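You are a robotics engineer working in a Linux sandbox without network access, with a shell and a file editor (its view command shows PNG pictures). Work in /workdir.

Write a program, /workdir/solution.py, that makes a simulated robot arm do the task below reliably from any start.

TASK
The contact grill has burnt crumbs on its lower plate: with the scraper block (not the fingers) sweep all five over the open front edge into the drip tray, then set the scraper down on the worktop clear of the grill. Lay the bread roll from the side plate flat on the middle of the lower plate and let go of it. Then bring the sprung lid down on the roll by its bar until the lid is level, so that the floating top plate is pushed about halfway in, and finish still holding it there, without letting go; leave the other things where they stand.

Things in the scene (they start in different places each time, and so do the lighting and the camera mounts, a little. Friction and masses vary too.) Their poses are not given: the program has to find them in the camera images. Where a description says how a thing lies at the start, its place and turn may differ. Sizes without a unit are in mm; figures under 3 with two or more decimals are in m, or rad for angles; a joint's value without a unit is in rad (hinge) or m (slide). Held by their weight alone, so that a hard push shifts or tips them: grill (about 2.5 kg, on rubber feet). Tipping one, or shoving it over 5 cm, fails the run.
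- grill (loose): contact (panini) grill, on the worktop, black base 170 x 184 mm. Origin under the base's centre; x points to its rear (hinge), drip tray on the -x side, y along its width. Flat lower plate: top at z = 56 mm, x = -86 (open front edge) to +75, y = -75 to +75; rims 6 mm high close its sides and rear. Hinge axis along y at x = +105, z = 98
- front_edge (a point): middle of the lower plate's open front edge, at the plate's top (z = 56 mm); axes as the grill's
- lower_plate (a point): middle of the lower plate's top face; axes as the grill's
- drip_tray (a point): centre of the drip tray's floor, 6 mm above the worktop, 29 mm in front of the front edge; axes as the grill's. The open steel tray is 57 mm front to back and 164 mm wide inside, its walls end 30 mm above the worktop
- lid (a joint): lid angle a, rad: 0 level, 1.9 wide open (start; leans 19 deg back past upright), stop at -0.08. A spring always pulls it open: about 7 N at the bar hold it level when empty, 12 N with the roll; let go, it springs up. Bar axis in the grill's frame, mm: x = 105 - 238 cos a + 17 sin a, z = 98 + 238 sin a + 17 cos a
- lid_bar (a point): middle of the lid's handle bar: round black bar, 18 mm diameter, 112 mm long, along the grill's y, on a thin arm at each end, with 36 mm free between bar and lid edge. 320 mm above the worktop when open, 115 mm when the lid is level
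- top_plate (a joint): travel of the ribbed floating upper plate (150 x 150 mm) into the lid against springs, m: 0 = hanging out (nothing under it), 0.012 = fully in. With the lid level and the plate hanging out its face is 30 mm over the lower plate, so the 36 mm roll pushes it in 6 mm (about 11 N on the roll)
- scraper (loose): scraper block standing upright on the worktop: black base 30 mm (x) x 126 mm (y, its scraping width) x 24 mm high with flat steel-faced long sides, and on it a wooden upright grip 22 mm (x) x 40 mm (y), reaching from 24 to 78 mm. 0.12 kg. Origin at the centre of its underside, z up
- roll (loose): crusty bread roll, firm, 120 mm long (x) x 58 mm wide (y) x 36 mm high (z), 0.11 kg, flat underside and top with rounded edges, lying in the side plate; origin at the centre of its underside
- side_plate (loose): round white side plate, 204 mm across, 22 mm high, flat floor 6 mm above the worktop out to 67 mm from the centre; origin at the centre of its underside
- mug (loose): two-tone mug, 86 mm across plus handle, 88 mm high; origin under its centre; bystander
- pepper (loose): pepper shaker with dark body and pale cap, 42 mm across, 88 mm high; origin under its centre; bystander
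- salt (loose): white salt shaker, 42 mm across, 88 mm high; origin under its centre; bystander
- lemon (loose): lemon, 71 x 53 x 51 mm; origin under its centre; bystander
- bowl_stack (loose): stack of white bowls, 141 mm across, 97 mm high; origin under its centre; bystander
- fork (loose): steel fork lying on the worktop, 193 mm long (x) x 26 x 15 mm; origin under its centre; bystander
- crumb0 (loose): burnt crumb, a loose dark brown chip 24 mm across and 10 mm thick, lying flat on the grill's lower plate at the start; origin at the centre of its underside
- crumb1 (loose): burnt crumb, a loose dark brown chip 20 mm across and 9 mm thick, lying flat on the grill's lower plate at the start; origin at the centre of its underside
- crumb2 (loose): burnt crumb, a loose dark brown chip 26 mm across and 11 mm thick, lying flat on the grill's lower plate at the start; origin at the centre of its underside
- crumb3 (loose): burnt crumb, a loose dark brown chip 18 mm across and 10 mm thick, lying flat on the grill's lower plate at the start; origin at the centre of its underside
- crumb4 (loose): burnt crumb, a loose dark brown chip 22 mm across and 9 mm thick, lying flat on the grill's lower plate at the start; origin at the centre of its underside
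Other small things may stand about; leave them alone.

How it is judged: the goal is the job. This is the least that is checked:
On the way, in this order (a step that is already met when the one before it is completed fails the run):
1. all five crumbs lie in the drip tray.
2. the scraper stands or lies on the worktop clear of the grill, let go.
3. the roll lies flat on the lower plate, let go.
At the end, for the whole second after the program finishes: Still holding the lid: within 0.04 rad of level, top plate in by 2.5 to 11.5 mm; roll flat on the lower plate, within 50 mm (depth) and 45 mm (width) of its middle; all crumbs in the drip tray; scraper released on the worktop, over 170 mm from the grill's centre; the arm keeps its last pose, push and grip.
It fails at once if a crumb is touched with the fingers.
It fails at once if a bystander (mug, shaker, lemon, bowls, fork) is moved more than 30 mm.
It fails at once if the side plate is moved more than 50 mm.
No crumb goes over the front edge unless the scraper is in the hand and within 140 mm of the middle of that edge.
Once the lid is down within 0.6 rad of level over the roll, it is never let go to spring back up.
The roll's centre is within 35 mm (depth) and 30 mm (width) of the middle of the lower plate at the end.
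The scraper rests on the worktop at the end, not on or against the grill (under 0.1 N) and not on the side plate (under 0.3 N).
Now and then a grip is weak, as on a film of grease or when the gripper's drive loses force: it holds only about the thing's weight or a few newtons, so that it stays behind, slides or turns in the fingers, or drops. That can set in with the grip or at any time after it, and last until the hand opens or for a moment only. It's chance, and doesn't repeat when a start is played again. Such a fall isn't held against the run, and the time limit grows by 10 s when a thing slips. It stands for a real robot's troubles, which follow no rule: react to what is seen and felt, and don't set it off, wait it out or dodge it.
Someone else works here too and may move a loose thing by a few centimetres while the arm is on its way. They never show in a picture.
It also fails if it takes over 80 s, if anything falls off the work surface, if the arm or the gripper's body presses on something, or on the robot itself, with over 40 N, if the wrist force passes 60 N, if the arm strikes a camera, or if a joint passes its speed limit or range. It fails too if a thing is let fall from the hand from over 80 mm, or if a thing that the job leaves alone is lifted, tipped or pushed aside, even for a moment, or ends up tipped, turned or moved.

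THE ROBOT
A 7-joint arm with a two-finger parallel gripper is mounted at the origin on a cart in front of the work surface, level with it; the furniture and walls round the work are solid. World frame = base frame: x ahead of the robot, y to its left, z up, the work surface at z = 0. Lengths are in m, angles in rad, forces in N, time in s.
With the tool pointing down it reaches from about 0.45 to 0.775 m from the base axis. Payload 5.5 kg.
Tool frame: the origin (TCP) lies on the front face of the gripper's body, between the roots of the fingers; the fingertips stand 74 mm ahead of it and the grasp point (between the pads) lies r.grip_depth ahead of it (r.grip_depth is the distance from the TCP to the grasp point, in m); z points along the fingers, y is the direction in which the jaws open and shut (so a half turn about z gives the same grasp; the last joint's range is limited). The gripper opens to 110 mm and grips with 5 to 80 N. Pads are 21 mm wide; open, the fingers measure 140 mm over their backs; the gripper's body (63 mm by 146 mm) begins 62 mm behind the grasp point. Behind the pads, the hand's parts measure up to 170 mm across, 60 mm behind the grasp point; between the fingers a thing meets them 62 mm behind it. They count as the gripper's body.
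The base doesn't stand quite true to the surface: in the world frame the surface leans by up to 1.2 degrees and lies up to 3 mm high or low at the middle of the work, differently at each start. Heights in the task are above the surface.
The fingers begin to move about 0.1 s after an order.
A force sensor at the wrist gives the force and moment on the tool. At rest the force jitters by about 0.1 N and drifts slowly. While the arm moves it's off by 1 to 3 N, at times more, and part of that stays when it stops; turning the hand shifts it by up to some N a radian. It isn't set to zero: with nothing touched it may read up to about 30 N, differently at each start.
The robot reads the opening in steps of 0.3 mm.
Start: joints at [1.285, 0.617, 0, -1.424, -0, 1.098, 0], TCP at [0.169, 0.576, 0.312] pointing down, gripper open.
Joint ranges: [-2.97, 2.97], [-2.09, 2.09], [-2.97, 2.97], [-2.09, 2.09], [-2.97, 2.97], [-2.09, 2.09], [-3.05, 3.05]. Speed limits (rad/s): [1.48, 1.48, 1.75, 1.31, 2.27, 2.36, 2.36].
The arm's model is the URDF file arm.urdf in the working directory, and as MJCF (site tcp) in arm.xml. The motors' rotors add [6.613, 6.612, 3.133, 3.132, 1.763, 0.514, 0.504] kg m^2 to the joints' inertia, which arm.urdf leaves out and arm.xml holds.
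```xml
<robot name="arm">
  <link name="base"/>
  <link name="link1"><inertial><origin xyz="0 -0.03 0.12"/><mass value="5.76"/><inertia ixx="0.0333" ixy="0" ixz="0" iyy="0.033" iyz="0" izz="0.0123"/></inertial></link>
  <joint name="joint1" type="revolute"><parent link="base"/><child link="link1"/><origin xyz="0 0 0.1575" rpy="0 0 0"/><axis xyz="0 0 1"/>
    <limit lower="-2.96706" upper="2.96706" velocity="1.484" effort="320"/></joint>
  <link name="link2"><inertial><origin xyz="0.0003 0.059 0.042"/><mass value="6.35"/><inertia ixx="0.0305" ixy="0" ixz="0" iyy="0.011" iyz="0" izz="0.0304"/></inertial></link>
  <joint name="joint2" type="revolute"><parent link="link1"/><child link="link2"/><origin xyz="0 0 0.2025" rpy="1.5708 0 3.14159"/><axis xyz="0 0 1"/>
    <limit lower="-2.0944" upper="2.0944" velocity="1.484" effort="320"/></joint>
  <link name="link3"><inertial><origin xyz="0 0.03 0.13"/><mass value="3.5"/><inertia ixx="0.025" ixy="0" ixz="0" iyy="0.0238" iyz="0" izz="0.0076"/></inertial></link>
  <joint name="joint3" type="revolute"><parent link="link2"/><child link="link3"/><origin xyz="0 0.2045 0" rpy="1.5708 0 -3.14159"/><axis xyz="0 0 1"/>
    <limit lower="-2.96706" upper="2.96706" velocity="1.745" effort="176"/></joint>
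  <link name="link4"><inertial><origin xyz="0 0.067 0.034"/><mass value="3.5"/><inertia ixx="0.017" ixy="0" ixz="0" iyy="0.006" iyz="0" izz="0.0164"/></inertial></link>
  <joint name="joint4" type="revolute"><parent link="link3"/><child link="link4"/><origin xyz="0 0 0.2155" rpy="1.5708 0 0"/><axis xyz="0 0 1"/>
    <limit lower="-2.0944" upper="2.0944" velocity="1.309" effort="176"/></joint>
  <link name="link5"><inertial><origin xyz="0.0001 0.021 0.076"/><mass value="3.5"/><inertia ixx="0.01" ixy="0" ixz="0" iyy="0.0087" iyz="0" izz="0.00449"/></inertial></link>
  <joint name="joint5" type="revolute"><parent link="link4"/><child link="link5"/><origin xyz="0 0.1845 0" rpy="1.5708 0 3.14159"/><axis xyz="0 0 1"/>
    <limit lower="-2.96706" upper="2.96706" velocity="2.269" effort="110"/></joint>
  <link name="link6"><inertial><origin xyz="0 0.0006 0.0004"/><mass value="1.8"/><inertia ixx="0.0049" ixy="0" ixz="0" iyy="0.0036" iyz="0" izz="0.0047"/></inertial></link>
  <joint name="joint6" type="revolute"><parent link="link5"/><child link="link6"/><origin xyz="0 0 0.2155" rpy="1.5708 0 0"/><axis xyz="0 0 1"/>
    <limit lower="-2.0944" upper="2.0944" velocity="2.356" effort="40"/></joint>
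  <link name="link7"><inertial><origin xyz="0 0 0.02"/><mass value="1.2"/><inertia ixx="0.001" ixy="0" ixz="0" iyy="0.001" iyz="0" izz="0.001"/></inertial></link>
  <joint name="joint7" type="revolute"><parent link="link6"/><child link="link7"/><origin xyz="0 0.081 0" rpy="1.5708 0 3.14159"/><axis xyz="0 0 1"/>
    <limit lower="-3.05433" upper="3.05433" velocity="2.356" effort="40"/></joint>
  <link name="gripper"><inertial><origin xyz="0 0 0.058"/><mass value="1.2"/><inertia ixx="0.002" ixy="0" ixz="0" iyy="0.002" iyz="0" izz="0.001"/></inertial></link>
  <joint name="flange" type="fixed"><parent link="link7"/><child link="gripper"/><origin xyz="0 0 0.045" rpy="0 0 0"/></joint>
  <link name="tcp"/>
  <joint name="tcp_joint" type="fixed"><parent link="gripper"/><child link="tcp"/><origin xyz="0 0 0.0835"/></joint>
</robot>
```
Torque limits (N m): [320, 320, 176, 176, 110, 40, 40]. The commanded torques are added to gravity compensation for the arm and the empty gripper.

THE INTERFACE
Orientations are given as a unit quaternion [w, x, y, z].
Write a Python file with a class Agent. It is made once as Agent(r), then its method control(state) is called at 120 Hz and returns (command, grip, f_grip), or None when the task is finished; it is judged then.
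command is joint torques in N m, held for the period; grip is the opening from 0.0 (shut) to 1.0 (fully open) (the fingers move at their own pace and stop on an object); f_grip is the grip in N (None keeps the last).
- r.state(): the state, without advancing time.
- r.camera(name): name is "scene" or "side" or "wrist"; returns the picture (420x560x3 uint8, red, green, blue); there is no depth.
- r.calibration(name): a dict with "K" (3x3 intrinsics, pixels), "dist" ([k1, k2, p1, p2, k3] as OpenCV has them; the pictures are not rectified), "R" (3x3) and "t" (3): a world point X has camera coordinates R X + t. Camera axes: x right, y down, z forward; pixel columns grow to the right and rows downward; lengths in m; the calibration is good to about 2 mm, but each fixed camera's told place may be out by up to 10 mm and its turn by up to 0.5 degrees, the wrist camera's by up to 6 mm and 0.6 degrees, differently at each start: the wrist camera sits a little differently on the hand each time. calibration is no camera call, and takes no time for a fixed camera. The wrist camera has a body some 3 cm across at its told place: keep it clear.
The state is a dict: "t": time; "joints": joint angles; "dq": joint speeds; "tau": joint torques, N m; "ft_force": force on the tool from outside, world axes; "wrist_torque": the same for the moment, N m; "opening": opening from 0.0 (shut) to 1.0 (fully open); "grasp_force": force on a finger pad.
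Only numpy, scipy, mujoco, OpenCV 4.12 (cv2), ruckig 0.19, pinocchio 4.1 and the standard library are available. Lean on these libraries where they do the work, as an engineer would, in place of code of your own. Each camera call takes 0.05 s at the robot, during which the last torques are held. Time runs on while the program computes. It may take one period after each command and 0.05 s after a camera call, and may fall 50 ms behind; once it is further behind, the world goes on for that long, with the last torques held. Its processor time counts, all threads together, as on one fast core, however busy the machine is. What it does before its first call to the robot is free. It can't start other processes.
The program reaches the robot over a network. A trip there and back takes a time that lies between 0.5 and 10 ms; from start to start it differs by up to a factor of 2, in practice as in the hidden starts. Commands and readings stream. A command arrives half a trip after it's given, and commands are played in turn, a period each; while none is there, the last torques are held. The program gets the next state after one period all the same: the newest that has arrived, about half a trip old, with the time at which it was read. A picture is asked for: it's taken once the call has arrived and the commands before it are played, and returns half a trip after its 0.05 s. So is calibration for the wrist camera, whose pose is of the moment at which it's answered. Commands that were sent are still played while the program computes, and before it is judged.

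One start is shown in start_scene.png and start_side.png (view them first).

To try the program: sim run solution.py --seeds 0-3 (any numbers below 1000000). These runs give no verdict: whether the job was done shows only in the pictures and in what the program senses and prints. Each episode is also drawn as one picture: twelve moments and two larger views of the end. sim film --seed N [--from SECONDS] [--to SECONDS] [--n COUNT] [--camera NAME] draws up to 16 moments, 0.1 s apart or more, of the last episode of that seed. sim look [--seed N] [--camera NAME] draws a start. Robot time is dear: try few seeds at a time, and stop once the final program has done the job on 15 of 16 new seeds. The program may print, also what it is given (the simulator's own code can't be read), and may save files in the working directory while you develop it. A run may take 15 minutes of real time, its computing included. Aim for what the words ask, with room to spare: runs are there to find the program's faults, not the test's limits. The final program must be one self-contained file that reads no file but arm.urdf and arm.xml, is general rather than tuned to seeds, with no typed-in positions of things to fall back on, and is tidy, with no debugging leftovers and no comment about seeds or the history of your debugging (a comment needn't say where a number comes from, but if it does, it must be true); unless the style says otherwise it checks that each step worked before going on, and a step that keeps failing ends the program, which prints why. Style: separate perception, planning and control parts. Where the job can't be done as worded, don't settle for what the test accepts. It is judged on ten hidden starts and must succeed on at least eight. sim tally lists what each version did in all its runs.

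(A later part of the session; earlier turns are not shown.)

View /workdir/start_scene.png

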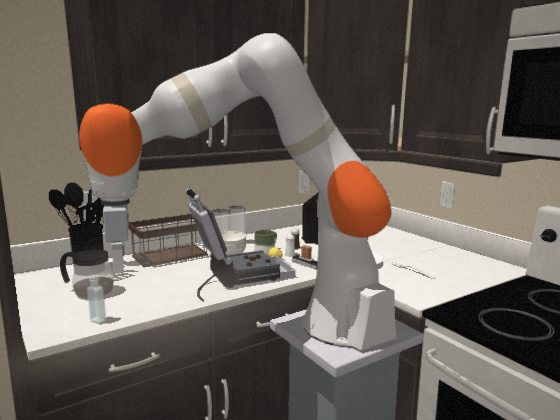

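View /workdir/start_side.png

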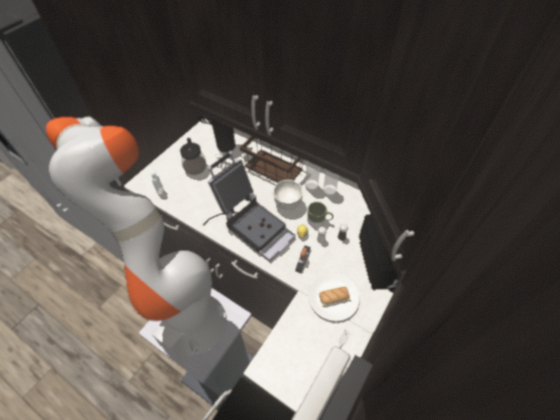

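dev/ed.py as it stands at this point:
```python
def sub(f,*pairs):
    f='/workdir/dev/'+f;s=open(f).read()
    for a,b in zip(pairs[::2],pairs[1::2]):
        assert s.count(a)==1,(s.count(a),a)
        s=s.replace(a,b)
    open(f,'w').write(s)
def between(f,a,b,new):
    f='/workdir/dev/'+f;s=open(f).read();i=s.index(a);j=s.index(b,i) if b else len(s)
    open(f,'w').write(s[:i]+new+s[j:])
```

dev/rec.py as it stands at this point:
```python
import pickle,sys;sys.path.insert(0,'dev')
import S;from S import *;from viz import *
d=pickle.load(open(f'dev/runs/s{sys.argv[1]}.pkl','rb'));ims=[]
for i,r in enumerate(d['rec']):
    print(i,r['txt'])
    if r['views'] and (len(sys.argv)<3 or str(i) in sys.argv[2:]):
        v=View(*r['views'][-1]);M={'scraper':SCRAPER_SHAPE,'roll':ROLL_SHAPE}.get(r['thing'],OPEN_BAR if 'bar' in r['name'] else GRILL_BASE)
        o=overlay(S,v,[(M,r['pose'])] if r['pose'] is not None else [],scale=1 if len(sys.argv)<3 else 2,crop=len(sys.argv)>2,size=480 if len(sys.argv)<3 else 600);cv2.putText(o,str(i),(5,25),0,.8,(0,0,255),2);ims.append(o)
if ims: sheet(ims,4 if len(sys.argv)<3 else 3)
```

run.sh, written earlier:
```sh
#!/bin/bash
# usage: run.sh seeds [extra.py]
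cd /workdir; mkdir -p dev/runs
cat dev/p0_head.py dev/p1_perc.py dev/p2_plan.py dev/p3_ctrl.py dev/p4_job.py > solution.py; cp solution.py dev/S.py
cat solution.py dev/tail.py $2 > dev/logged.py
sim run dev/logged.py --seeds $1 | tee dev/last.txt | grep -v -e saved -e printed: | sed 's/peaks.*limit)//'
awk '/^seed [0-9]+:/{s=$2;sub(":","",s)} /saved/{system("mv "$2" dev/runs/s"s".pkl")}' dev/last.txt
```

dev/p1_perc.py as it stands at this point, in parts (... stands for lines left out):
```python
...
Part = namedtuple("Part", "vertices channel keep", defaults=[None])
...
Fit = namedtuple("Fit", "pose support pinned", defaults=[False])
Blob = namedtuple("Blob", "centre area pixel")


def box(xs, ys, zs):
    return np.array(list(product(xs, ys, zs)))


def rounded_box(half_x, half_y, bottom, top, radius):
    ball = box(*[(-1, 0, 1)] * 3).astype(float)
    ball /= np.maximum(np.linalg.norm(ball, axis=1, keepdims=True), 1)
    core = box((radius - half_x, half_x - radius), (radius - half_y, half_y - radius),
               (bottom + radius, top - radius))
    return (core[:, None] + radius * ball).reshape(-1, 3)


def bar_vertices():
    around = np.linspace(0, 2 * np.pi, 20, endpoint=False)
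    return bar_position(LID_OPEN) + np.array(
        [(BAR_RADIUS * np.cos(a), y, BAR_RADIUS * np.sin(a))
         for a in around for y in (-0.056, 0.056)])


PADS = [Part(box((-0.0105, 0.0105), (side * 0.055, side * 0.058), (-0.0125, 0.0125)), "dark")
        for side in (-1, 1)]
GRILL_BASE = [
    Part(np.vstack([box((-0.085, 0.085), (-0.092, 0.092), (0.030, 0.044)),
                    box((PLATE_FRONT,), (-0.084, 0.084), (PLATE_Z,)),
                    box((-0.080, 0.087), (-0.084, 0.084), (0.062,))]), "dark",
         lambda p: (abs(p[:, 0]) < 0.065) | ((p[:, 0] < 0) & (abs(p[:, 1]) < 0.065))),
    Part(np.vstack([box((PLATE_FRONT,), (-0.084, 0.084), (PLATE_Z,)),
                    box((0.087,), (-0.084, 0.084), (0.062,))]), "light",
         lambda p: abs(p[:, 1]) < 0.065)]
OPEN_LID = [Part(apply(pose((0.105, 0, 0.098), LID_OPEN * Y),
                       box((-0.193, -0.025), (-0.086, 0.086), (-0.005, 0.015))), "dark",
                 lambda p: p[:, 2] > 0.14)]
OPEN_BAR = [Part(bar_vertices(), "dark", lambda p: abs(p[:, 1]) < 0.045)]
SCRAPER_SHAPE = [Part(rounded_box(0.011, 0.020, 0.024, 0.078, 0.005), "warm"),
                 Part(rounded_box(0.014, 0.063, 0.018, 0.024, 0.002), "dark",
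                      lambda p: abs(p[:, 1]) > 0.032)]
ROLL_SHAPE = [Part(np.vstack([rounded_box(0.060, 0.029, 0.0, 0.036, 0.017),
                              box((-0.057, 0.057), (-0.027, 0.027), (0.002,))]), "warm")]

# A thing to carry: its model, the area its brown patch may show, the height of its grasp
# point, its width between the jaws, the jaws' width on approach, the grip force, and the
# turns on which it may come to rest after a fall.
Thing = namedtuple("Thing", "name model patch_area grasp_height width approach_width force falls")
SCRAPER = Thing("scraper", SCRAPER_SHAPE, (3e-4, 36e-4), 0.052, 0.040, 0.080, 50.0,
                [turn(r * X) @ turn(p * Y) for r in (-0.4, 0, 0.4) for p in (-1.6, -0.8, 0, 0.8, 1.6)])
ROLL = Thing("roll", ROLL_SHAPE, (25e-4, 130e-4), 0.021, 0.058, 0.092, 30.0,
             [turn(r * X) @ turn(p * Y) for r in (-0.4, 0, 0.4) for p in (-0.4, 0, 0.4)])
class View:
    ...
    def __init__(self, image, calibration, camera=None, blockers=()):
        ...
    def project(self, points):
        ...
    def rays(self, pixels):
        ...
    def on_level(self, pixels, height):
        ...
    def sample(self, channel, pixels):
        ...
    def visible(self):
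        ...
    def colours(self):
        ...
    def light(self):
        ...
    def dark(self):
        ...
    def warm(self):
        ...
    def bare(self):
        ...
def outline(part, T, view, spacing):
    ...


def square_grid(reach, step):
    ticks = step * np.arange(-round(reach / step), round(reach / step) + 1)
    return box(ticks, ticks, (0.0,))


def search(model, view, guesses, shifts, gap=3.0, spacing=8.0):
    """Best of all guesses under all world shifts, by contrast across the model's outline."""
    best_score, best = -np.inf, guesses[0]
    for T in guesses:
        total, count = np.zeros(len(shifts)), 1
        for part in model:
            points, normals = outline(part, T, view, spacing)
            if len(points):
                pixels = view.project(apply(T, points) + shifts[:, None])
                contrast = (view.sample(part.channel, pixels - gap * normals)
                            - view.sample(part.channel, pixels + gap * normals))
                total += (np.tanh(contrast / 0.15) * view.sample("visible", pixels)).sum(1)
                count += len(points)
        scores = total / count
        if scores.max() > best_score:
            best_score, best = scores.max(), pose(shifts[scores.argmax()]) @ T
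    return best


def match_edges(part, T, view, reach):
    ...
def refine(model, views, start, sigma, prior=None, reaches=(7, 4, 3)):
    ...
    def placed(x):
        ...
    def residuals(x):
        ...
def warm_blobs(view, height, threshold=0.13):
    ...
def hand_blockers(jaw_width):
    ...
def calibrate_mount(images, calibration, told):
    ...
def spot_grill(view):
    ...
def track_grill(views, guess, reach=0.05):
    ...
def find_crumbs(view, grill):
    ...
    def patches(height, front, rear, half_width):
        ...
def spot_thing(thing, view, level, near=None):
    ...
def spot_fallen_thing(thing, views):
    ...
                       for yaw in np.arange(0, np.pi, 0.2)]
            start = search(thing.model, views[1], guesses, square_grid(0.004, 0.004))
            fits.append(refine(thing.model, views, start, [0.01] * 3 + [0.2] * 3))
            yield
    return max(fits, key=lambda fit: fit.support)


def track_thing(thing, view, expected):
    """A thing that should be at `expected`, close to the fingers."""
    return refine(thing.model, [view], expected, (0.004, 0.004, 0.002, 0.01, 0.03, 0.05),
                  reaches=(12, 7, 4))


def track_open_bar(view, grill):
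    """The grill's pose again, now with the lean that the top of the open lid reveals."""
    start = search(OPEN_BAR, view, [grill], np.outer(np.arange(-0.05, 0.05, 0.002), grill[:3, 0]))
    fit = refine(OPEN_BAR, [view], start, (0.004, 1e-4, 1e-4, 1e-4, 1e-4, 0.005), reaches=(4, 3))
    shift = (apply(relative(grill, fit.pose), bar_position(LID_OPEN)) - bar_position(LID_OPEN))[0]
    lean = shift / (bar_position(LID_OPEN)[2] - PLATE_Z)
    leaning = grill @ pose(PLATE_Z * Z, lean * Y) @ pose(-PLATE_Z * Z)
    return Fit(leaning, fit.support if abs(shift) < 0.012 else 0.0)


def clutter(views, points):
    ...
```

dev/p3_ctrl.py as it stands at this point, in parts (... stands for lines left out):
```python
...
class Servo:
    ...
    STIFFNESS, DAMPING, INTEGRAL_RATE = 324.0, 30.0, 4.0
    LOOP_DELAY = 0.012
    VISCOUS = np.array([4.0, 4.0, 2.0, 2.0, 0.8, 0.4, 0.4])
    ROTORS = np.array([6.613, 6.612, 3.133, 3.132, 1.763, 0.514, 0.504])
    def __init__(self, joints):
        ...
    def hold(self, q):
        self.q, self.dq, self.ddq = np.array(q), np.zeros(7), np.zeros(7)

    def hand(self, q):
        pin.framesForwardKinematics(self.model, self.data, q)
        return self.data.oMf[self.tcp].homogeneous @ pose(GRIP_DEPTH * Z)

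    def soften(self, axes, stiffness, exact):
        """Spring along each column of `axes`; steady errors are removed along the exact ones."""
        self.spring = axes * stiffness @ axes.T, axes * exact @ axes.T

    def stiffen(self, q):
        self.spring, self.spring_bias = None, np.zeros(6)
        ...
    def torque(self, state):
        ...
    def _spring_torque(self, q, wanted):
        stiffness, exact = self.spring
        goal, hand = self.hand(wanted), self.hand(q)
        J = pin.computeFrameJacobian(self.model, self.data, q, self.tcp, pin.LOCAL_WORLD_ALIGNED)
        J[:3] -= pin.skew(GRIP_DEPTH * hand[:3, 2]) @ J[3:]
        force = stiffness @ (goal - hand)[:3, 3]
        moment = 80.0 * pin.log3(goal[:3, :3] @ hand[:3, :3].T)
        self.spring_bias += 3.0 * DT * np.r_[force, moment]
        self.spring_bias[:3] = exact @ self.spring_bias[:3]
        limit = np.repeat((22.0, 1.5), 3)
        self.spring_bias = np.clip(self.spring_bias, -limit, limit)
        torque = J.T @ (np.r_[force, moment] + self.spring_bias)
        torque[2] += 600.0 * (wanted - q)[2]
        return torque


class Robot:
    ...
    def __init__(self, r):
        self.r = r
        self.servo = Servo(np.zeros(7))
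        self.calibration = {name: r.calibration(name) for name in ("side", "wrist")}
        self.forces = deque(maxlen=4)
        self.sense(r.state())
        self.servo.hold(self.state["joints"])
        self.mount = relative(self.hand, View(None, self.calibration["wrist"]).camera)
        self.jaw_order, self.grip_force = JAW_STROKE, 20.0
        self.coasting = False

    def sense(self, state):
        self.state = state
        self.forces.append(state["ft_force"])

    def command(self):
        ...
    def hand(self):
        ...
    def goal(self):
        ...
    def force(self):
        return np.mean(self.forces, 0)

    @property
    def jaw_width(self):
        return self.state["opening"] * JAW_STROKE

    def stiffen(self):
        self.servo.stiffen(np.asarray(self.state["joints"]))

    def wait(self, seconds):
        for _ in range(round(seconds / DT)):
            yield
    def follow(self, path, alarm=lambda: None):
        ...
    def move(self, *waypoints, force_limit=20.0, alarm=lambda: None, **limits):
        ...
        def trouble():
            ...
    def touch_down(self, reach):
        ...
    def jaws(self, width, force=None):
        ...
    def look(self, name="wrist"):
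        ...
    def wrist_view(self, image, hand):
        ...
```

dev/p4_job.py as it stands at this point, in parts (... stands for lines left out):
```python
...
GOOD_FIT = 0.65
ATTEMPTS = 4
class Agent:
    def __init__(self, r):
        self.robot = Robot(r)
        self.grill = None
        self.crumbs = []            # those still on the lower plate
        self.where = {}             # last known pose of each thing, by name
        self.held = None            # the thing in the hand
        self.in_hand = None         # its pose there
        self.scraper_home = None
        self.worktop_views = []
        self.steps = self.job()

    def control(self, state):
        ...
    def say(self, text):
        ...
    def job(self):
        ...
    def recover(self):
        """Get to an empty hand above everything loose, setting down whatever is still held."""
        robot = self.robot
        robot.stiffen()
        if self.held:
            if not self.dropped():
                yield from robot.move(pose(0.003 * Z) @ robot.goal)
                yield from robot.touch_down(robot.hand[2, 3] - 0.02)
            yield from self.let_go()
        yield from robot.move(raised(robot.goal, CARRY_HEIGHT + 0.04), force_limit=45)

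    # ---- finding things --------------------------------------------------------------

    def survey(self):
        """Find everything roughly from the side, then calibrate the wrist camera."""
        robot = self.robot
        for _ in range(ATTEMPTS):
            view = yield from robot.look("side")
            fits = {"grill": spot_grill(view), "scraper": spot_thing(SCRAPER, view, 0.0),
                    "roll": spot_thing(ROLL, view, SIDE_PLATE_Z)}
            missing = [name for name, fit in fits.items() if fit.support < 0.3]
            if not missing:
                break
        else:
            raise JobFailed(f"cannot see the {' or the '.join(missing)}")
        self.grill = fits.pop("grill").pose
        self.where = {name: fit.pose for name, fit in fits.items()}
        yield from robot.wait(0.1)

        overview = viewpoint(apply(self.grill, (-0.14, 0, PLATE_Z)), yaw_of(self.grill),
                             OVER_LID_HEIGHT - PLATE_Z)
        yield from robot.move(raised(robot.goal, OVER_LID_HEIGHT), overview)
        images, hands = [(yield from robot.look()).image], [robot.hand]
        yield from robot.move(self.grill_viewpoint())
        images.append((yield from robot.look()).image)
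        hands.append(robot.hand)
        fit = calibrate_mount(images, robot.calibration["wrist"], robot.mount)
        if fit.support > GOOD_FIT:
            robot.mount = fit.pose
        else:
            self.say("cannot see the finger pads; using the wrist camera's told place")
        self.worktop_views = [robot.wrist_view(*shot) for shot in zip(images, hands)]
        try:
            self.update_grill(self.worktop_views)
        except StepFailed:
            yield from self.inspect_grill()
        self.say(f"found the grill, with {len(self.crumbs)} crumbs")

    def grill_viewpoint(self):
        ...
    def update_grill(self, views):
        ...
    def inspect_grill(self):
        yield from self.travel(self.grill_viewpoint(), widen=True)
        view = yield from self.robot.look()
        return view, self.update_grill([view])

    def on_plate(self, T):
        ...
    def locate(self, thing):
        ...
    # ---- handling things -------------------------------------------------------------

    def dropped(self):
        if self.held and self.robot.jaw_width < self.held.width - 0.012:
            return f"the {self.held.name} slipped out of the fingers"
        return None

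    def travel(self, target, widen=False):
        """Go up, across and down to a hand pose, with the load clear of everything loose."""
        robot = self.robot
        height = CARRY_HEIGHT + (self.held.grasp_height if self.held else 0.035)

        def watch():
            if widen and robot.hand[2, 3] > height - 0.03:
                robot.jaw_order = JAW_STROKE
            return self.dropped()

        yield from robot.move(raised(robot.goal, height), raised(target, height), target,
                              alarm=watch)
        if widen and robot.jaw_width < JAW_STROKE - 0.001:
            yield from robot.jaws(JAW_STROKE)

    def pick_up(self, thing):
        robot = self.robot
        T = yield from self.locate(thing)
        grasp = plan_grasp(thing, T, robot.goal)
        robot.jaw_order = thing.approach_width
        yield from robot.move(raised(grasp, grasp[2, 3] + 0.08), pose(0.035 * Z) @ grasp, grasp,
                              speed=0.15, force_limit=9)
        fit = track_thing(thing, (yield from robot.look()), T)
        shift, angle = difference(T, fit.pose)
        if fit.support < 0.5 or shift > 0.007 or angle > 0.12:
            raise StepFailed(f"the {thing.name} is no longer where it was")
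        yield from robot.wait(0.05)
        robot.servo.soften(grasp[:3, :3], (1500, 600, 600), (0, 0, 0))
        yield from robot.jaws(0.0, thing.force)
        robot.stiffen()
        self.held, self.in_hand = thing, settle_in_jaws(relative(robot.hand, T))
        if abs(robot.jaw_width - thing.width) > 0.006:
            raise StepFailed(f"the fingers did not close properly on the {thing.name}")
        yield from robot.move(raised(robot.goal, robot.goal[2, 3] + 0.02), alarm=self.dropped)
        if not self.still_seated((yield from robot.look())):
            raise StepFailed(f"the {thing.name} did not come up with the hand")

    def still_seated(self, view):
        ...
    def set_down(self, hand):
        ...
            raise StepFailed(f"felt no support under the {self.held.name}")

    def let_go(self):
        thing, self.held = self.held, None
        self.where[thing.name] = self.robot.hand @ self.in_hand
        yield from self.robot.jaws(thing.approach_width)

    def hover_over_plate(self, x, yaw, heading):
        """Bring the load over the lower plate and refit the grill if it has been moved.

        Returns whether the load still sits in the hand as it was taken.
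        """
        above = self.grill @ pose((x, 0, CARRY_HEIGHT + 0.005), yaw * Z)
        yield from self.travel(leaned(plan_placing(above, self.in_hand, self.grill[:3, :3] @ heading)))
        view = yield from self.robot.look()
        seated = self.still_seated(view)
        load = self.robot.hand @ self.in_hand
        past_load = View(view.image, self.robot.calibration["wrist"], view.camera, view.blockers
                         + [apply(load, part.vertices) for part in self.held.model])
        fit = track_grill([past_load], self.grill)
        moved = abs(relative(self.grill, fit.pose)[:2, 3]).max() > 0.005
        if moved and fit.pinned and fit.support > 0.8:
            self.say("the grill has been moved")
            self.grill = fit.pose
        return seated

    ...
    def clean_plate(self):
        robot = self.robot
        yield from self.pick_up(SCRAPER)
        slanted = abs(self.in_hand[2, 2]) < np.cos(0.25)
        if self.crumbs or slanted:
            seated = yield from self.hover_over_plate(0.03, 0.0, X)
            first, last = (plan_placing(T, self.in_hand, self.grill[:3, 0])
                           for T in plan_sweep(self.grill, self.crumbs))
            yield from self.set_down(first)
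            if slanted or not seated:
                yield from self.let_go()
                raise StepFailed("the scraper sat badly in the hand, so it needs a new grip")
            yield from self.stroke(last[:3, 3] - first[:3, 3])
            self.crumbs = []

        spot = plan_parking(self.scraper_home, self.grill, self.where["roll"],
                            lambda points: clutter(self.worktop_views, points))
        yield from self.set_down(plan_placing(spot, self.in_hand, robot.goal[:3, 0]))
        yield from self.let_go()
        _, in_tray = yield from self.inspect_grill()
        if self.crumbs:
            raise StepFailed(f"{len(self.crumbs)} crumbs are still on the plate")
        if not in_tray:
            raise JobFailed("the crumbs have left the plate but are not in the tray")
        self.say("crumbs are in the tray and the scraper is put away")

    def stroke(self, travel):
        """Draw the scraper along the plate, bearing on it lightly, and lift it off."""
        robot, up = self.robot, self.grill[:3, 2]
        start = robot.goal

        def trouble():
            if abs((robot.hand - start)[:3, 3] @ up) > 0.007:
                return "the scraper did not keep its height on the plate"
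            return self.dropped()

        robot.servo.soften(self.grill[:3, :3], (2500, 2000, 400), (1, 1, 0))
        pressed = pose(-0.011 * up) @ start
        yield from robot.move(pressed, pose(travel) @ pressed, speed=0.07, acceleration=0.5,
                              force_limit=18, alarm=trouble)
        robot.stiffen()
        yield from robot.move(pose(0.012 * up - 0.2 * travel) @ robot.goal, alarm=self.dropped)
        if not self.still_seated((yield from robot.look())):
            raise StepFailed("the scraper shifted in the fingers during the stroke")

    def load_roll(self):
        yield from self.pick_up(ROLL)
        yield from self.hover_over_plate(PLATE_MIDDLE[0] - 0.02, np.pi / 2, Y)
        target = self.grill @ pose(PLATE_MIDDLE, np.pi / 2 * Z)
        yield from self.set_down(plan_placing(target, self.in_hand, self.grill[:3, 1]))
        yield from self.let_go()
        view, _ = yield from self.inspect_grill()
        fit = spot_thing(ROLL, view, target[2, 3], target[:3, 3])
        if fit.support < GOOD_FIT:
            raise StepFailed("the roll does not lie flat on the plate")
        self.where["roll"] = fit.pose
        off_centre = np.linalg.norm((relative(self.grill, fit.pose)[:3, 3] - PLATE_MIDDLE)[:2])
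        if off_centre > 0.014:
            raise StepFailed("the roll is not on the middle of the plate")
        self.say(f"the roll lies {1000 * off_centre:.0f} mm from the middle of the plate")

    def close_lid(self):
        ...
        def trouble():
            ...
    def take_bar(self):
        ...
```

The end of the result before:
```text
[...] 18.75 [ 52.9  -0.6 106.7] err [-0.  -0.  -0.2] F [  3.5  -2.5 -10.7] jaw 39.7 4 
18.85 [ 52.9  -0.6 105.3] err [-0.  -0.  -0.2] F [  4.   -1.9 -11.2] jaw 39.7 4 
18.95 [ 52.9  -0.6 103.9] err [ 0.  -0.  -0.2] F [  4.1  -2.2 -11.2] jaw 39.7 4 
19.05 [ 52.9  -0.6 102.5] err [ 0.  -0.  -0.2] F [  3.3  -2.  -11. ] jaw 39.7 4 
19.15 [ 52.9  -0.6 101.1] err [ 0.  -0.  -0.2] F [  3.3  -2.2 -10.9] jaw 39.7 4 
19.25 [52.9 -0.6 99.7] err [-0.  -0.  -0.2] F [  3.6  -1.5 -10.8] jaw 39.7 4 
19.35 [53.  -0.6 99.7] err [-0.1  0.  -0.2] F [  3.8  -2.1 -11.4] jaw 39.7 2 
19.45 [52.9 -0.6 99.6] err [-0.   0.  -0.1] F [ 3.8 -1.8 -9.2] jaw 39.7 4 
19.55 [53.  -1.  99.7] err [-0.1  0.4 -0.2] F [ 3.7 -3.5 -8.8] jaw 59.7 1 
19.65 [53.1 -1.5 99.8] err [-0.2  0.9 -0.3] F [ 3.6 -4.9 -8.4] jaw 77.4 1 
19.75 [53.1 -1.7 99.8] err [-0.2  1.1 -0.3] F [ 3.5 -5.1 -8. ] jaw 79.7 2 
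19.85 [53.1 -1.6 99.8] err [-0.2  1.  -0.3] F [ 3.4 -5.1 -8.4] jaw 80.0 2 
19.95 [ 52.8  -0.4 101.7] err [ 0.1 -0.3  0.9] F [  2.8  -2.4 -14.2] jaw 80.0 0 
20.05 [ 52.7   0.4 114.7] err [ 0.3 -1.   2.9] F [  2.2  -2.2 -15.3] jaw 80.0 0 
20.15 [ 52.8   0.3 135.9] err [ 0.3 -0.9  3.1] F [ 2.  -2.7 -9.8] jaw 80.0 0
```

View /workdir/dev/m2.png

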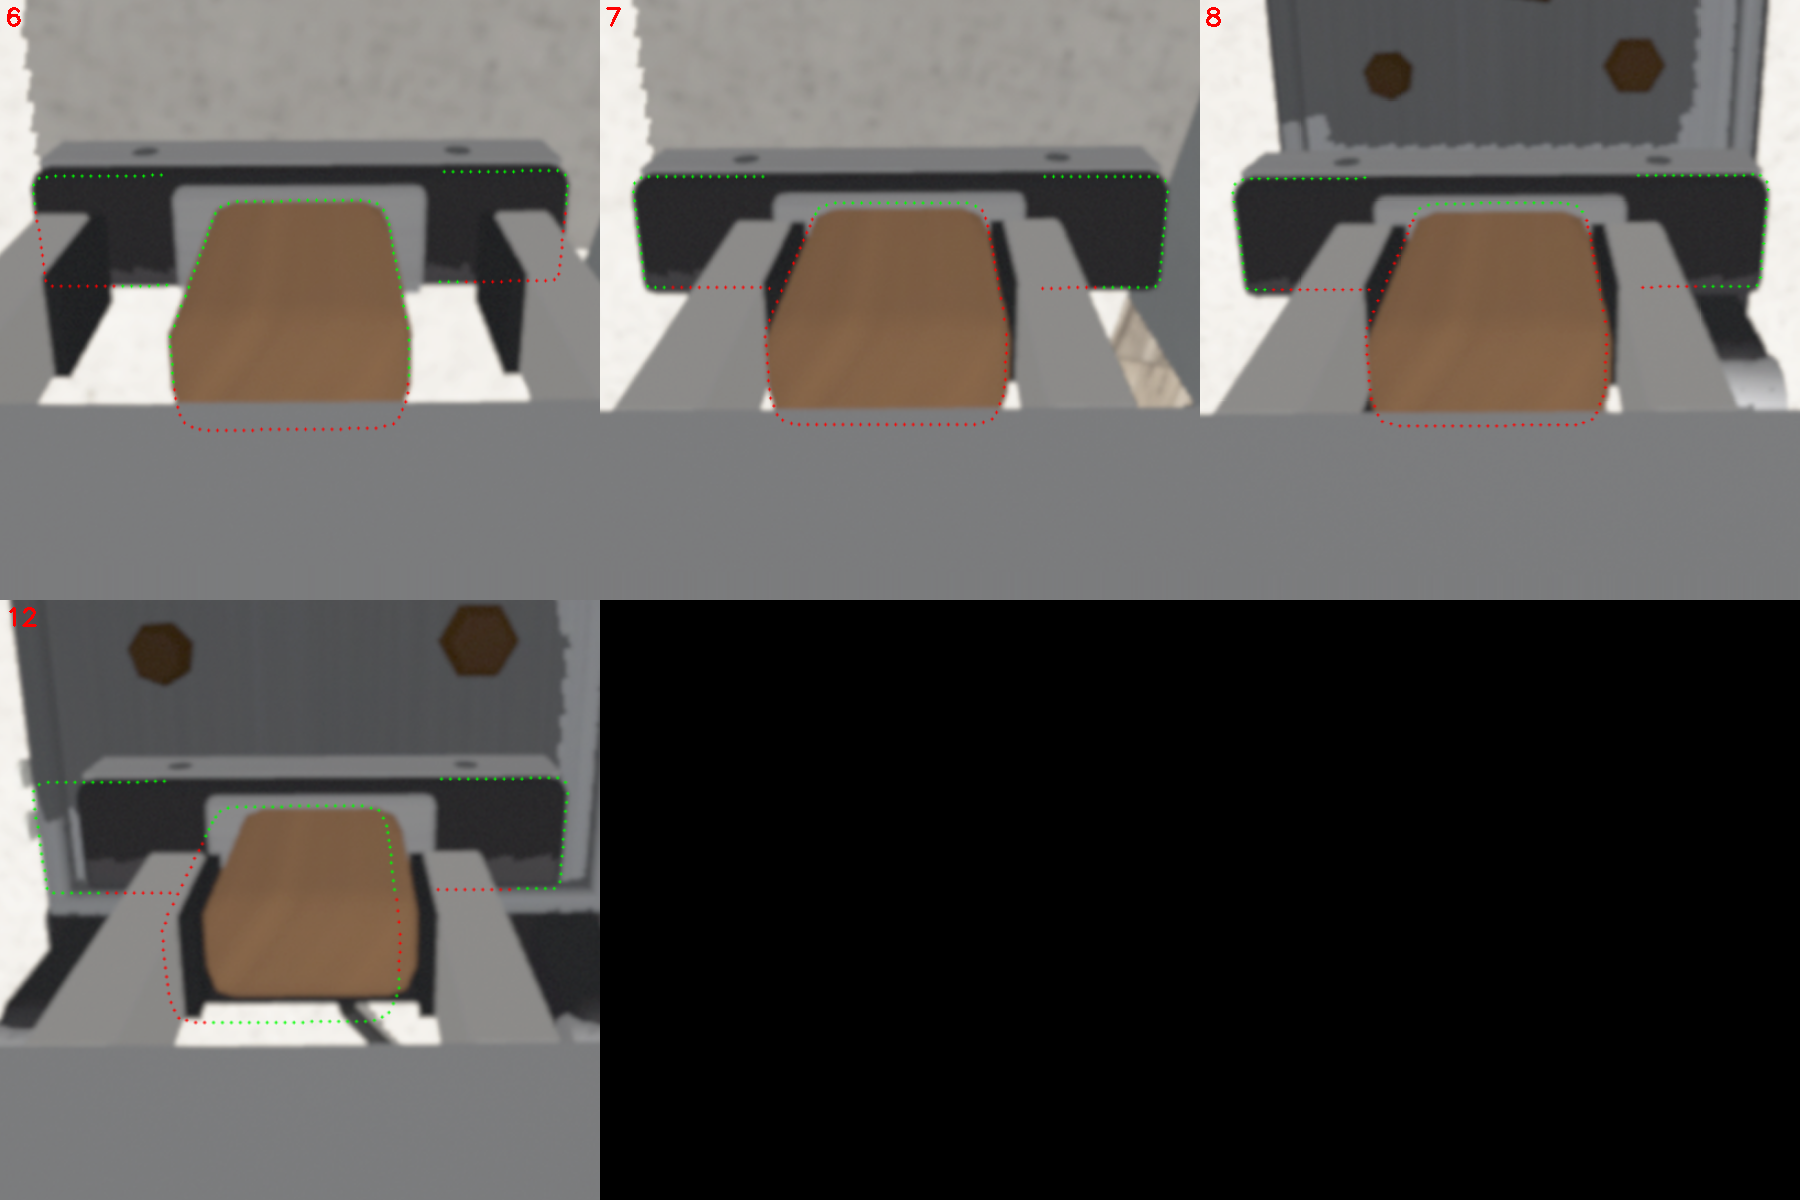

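```bash
cd /workdir; cat > dev/h.py <<'E'
import pickle,sys;sys.path.insert(0,'dev')
from S import *
from scipy.optimize import minimize
np.set_printoptions(precision=2,suppress=True,linewidth=200)
R=pickle.load(open('dev/runs/sweak.pkl','rb'))['rec']
sets=[([View(*R[i]['views'][0]) for i in ii],R[ii[0]]['pose']) for ii in((5,6),(10,11),(13,14),(7,),(8,))]
def model(x):
    x=x/1000;w=rounded_box(.011,.020,.02,.078,x[1]);w[:,2]=np.maximum(w[:,2],x[0])
    b=rounded_box(x[2],.063,0,.024,x[4]);b[:,2]=np.maximum(b[:,2],x[3])
    return [Part(w,'warm'),Part(b,'dark',SCRAPER_SHAPE[1].keep)]
def cost(x,v=0):
    M=model(x);c=0
    for vs,T in sets:
        f=refine(M,vs,T,(.01,.01,.005,.01,.01,.1),reaches=(6,3));rr=[]
        for w in vs:
            for p in M:
                P,n,e,ok=match_edges(p,f.pose,w,3);rr+=list(((e-w.project(apply(f.pose,P)))*n).sum(1))
        c+=np.mean(np.log1p(np.square(rr)))
        if v:print(f.support,f.pose[:3,3]*1e3,np.std(rr),[ (relative(f.pose,refine(M,[w],f.pose,(.01,.01,.005,.01,.01,.1)).pose)[:3,3]*1e3) for w in vs])
    return c
r=minimize(cost,[29,5,14.4,16,3],method='Nelder-Mead',options=dict(maxfev=200,initial_simplex=np.array([29,5,14.4,16,3])+np.r_[np.zeros((1,5)),np.eye(5)]));print(r.x,r.fun);cost(r.x,1)
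E
python dev/h.py
```

```text
[30.64  6.49 14.4  16.01  3.17] 0.854349149494656
0.9689922480620154 [ 415.19 -121.2    -1.16] 0.5559592885318774 [array([ 0.51, -1.06, -3.14]), array([-0.01,  0.06,  0.01])]
0.9536679536679536 [505.43 201.51  60.06] 0.7786234388395596 [array([ 0.29, -0.97, -2.37]), array([ 0.1 ,  0.06, -0.02])]
0.9534883720930233 [493.93 204.59  59.89] 0.7664113414137367 [array([ 0.3 , -0.76, -2.47]), array([0.01, 0.14, 0.27])]
1.0 [ 413.99 -120.98   19.28] 0.14045809238826512 [array([-0.03,  0.  ,  0.  ])]
0.9464285714285714 [502.45 179.88 123.71] 0.13240352686980064 [array([0.02, 0.  , 0.  ])]
```

```bash
cd /workdir/dev; python - <<'E'
from ed import *
between('p1_perc.py','SCRAPER_SHAPE =','ROLL_SHAPE =','''SCRAPER_SHAPE = [Part(rounded_box(0.011, 0.020, 0.0305, 0.078, 0.0065), "warm"),
                 Part(rounded_box(0.0144, 0.063, 0.016, 0.024, 0.003), "dark",
                      lambda p: abs(p[:, 1]) > 0.032)]
''')
between('p1_perc.py','ROLL_SHAPE =','\n# A thing to carry','ROLL_SHAPE = [Part(rounded_box(0.060, 0.029, 0.002, 0.036, 0.019), "warm")]\n')
between('p1_perc.py','def rounded_box','def bar_vertices','''def rounded_box(half_x, half_y, bottom, top, radius):
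    """Vertices of a box with a flat underside and all its other edges rounded."""
    ball = box(*[(-1, 0, 1)] * 3).astype(float)
    ball /= np.maximum(np.linalg.norm(ball, axis=1, keepdims=True), 1)
    core = box((radius - half_x, half_x - radius), (radius - half_y, half_y - radius),
               (bottom, top - radius))
    return np.maximum((core[:, None] + radius * ball).reshape(-1, 3), (-1, -1, bottom))


''')
between('p1_perc.py','def track_thing','def track_open_bar','''def track_thing(thing, view, expected):
    """A thing between the fingers that may have slid or swung away from `expected`."""
    grip = pose(thing.grasp_height * Z)
    guesses = [expected @ grip @ turn(swing * Y) @ np.linalg.inv(grip) for swing in (0, -0.3, 0.3)]
    slides = box(np.linspace(-0.012, 0.012, 13), (-0.003, 0, 0.003), np.linspace(-0.03, 0.012, 15))
    start = search(thing.model, view, guesses, slides @ expected[:3, :3].T, later_penalty=0.08)
    return refine(thing.model, [view], start, (0.004, 0.004, 0.004, 0.01, 0.02, 0.05))


''')
sub('p1_perc.py','gap=3.0, spacing=8.0):\n    """Best of all guesses under all world shifts, by contrast across the model\'s outline."""','''gap=3.0, spacing=8.0, later_penalty=0.0):
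    """Best of all guesses under all world shifts, by contrast across the model's outline.

    A later guess must beat the first by `later_penalty`.
    """''',"scores = total / count","scores = total / count - later_penalty * (T is not guesses[0])")
sub('p3_ctrl.py',"def soften(self, axes, stiffness, exact):","def soften(self, axes, stiffness, exact, push=(0, 0, 0)):","axes * exact @ axes.T","axes * exact @ axes.T, axes @ push","stiffness, exact = self.spring","stiffness, exact, push = self.spring","np.r_[force, moment] + self.spring_bias","np.r_[force + push, moment] + self.spring_bias",
'''    def stiffen(self):''','''    @property
    def grip_is_weak(self):
        return max(self.pad_forces) < 0.35 * self.grip_force

    def stiffen(self):''',"self.forces = deque(maxlen=4)","self.forces, self.pad_forces = deque(maxlen=4), deque(maxlen=6)",'''        self.forces.append(state["ft_force"])
''','''        self.forces.append(state["ft_force"])
        self.pad_forces.append(state["grasp_force"])
''')
between('p4_job.py',"        robot.servo.soften(self.grill[:3, :3], (2500","        robot.stiffen()\n        yield from robot.move(pose(0.012 * up",'''        robot.servo.soften(self.grill[:3, :3], (2500, 2000, 400), (1, 1, 0), push=-4.0 * Z)
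        try:
            yield from robot.move(pose(travel) @ start, speed=0.07, acceleration=0.3, alarm=trouble)
        finally:
            self.refuges = [pose(0.8 * (robot.hand - start)[:3, 3] * (1, 1, 0)) @ start]
''')
between('p4_job.py',"            if not self.dropped():","        yield from robot.move(raised(robot.goal, CARRY",'''            try:
                yield from self.take_refuge()
            except StepFailed as reason:
                self.say(reason)
            yield from self.let_go()
''')
sub('p4_job.py',"    # ---- finding things",'''    def take_refuge(self):
        """Lower a badly held load onto the nearest place known to be fit for it."""
        robot = self.robot
        distances = [np.linalg.norm((hand - robot.goal)[:2, 3]) for hand in self.refuges]
        refuge = self.refuges[np.argmin(distances)]
        drop = max(robot.goal[2, 3] - refuge[2, 3], 0.0)
        near = min(drop, 0.025)
        via = [leaned(pose(drop * Z) @ refuge)] if drop > 0.05 else []
        yield from robot.move(*via, pose(near * Z) @ refuge, speed=0.25, acceleration=0.8,
                              force_limit=10, alarm=self.dropped)
        yield from robot.touch_down(near)

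    # ---- finding things''',
"        self.scraper_home = None\n","        self.refuges = []           # hand poses at which it could be let go\n        self.scraper_home = None\n",
"    def travel(self",'''    def grip_trouble(self):
        if self.held and self.robot.grip_is_weak:
            return f"the grip on the {self.held.name} went weak"
        return self.dropped()

    def travel(self''',
"                robot.jaw_order = JAW_STROKE\n            return self.dropped()","                robot.jaw_order = JAW_STROKE\n            return self.grip_trouble()",
"on the plate\"\n            return self.dropped()","on the plate\"\n            return self.grip_trouble()",
"+ 0.02), alarm=self.dropped)","+ 0.02), alarm=self.grip_trouble)",
"        if abs(robot.jaw_width - thing.width)","        self.refuges = [robot.goal]\n        if abs(robot.jaw_width - thing.width)",
"        robot = self.robot\n        yield from self.travel(leaned(pose(0.009","        robot = self.robot\n        self.refuges.append(hand)\n        yield from self.travel(leaned(pose(0.009",
"            seated = yield from self.hover_over_plate(0.03, 0.0, X)","            seated = yield from self.hover_over(plan_sweep(self.grill, self.crumbs)[0])",
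"        yield from self.hover_over_plate(PLATE_MIDDLE[0] - 0.02, np.pi / 2, Y)\n        target = self.grill @ pose(PLATE_MIDDLE, np.pi / 2 * Z)","        along_hinge = pose(PLATE_MIDDLE, np.pi / 2 * Z)\n        yield from self.hover_over(self.grill @ along_hinge)\n        target = self.grill @ along_hinge",
"def hover_over_plate(self, x, yaw, heading):","def hover_over(self, target):","over the lower plate and refit","over its place on the plate and refit")
between('p4_job.py',"        above = self.grill @ pose((x, 0","        view = yield from self.robot.look()\n        seated",'''        hand = plan_placing(target, self.in_hand, target[:3, 0])
        self.refuges.append(hand)
        offset = self.grill[:3, :3] @ (-0.02, 0, CARRY_HEIGHT + 0.005 - PLATE_Z)
        yield from self.travel(leaned(pose(offset) @ hand))
''')
E
cd ..; dev/run.sh 0; python dev/rec.py 0
```

View /workdir/dev/m.png

```text
seed 0: ran (39.69 s, 0.2 s of it while the program computed)
  : {'wrist_N': 18.72, 'joint_speed': 0.65}
    [  4.2 s] found the grill, with 5 crumbs
    [ 19.3 s] crumbs are in the tray and the scraper is put away
    [ 29.6 s] the roll lies 6 mm from the middle of the plate
    [ 38.3 s] holding the lid -0.001 rad from level with 18 N
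seed 0 drawn, picture: /workdir/pics/film_6_0.png
1 run
0   0.1 spot_grill  sup 0.95 [478.4 147.3  -0. ] [78.3 -0.   0. ] cpu 0.14 
1   0.1 spot_thing scraper sup 1.00 [ 403.7 -120.1   -0. ] [105.8  -0.    0. ] cpu 0.03 
2   0.1 spot_thing roll sup 1.00 [ 411.8 -316.4    5.9] [159.6  -0.    0. ] cpu 0.02 
3   4.2 calibrate_mount  sup 1.00 [ -70.9   -8.7 -122.1] [-89.9   0.1 -15.4] cpu 0.02 [-1.9 -3.2  2.3]
4   4.2 track_grill  sup 1.00 [495.6 150.6  -1.3] [77.7 -0.1  0.1] cpu 0.07 
5   5.4 spot_thing scraper sup 1.00 [ 415.9 -121.2   -3.2] [104.8  -0.4  -0.1] cpu 0.07 
6   6.9 track_thing scraper sup 1.00 [ 415.1 -121.3   -1.3] [104.9  -0.2  -0.3] cpu 0.03 d=[0.1 0.8 1.9] 0.004
7   7.9 track_thing scraper sup 1.00 [ 413.6 -121.1   19.1] [105.   -1.    2.3] cpu 0.03 d=[ 0.1 -0.1  2.1] 0.003
8   9.7 track_thing scraper sup 0.96 [501.  182.2 123.6] [77.8  0.  -0. ] cpu 0.04 d=[ 0.2 -0.2  1.8] 0.003
9   9.7 track_grill  sup 0.99 [494.6 150.1  -1.2] [77.7 -0.2  0.1] cpu 0.04 
10  14.2 track_thing scraper sup 1.00 [483.3 101.8  69.9] [77.8 -0.2 -0.1] cpu 0.05 d=[ 0.1 -0.2  2.5] 0.003
11  19.3 track_grill  sup 1.00 [495.3 150.7  -1.6] [77.8  0.   0. ] cpu 0.05 
12  20.8 spot_thing roll sup 1.00 [ 420.9 -324.     5.1] [158.9   0.1  -0.1] cpu 0.04 
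13  22.2 track_thing roll sup 0.77 [ 420.5 -322.7    6.3] [158.7  -0.1  -0. ] cpu 0.04 d=[ 0.8 -1.1  1.2] 0.004
14  23.1 track_thing roll sup 0.66 [ 420.3 -323.5   27.3] [159.1   0.4  -0.1] cpu 0.04 d=[ 0.7 -0.2  2.1] 0.007
15  25.8 track_thing roll sup 0.90 [490.5 125.4 125. ] [-12.2   0.2   0. ] cpu 0.04 d=[ 0.7 -0.3  3.6] 0.003
16  25.8 track_grill  sup 1.00 [493.3 150.5  -1.6] [77.6  0.   0. ] cpu 0.05 
17  29.6 track_grill  sup 1.00 [495.3 150.6  -1.6] [77.7  0.1 -0. ] cpu 0.07 
18  29.6 spot_thing roll sup 0.86 [497.6 150.4  54.8] [167.9  -0.   -0.1] cpu 0.03 
19  31.6 track_open_bar  sup 0.52 [495.6 151.9  -1.6] [77.7 -1.3 -0. ] cpu 0.03
```

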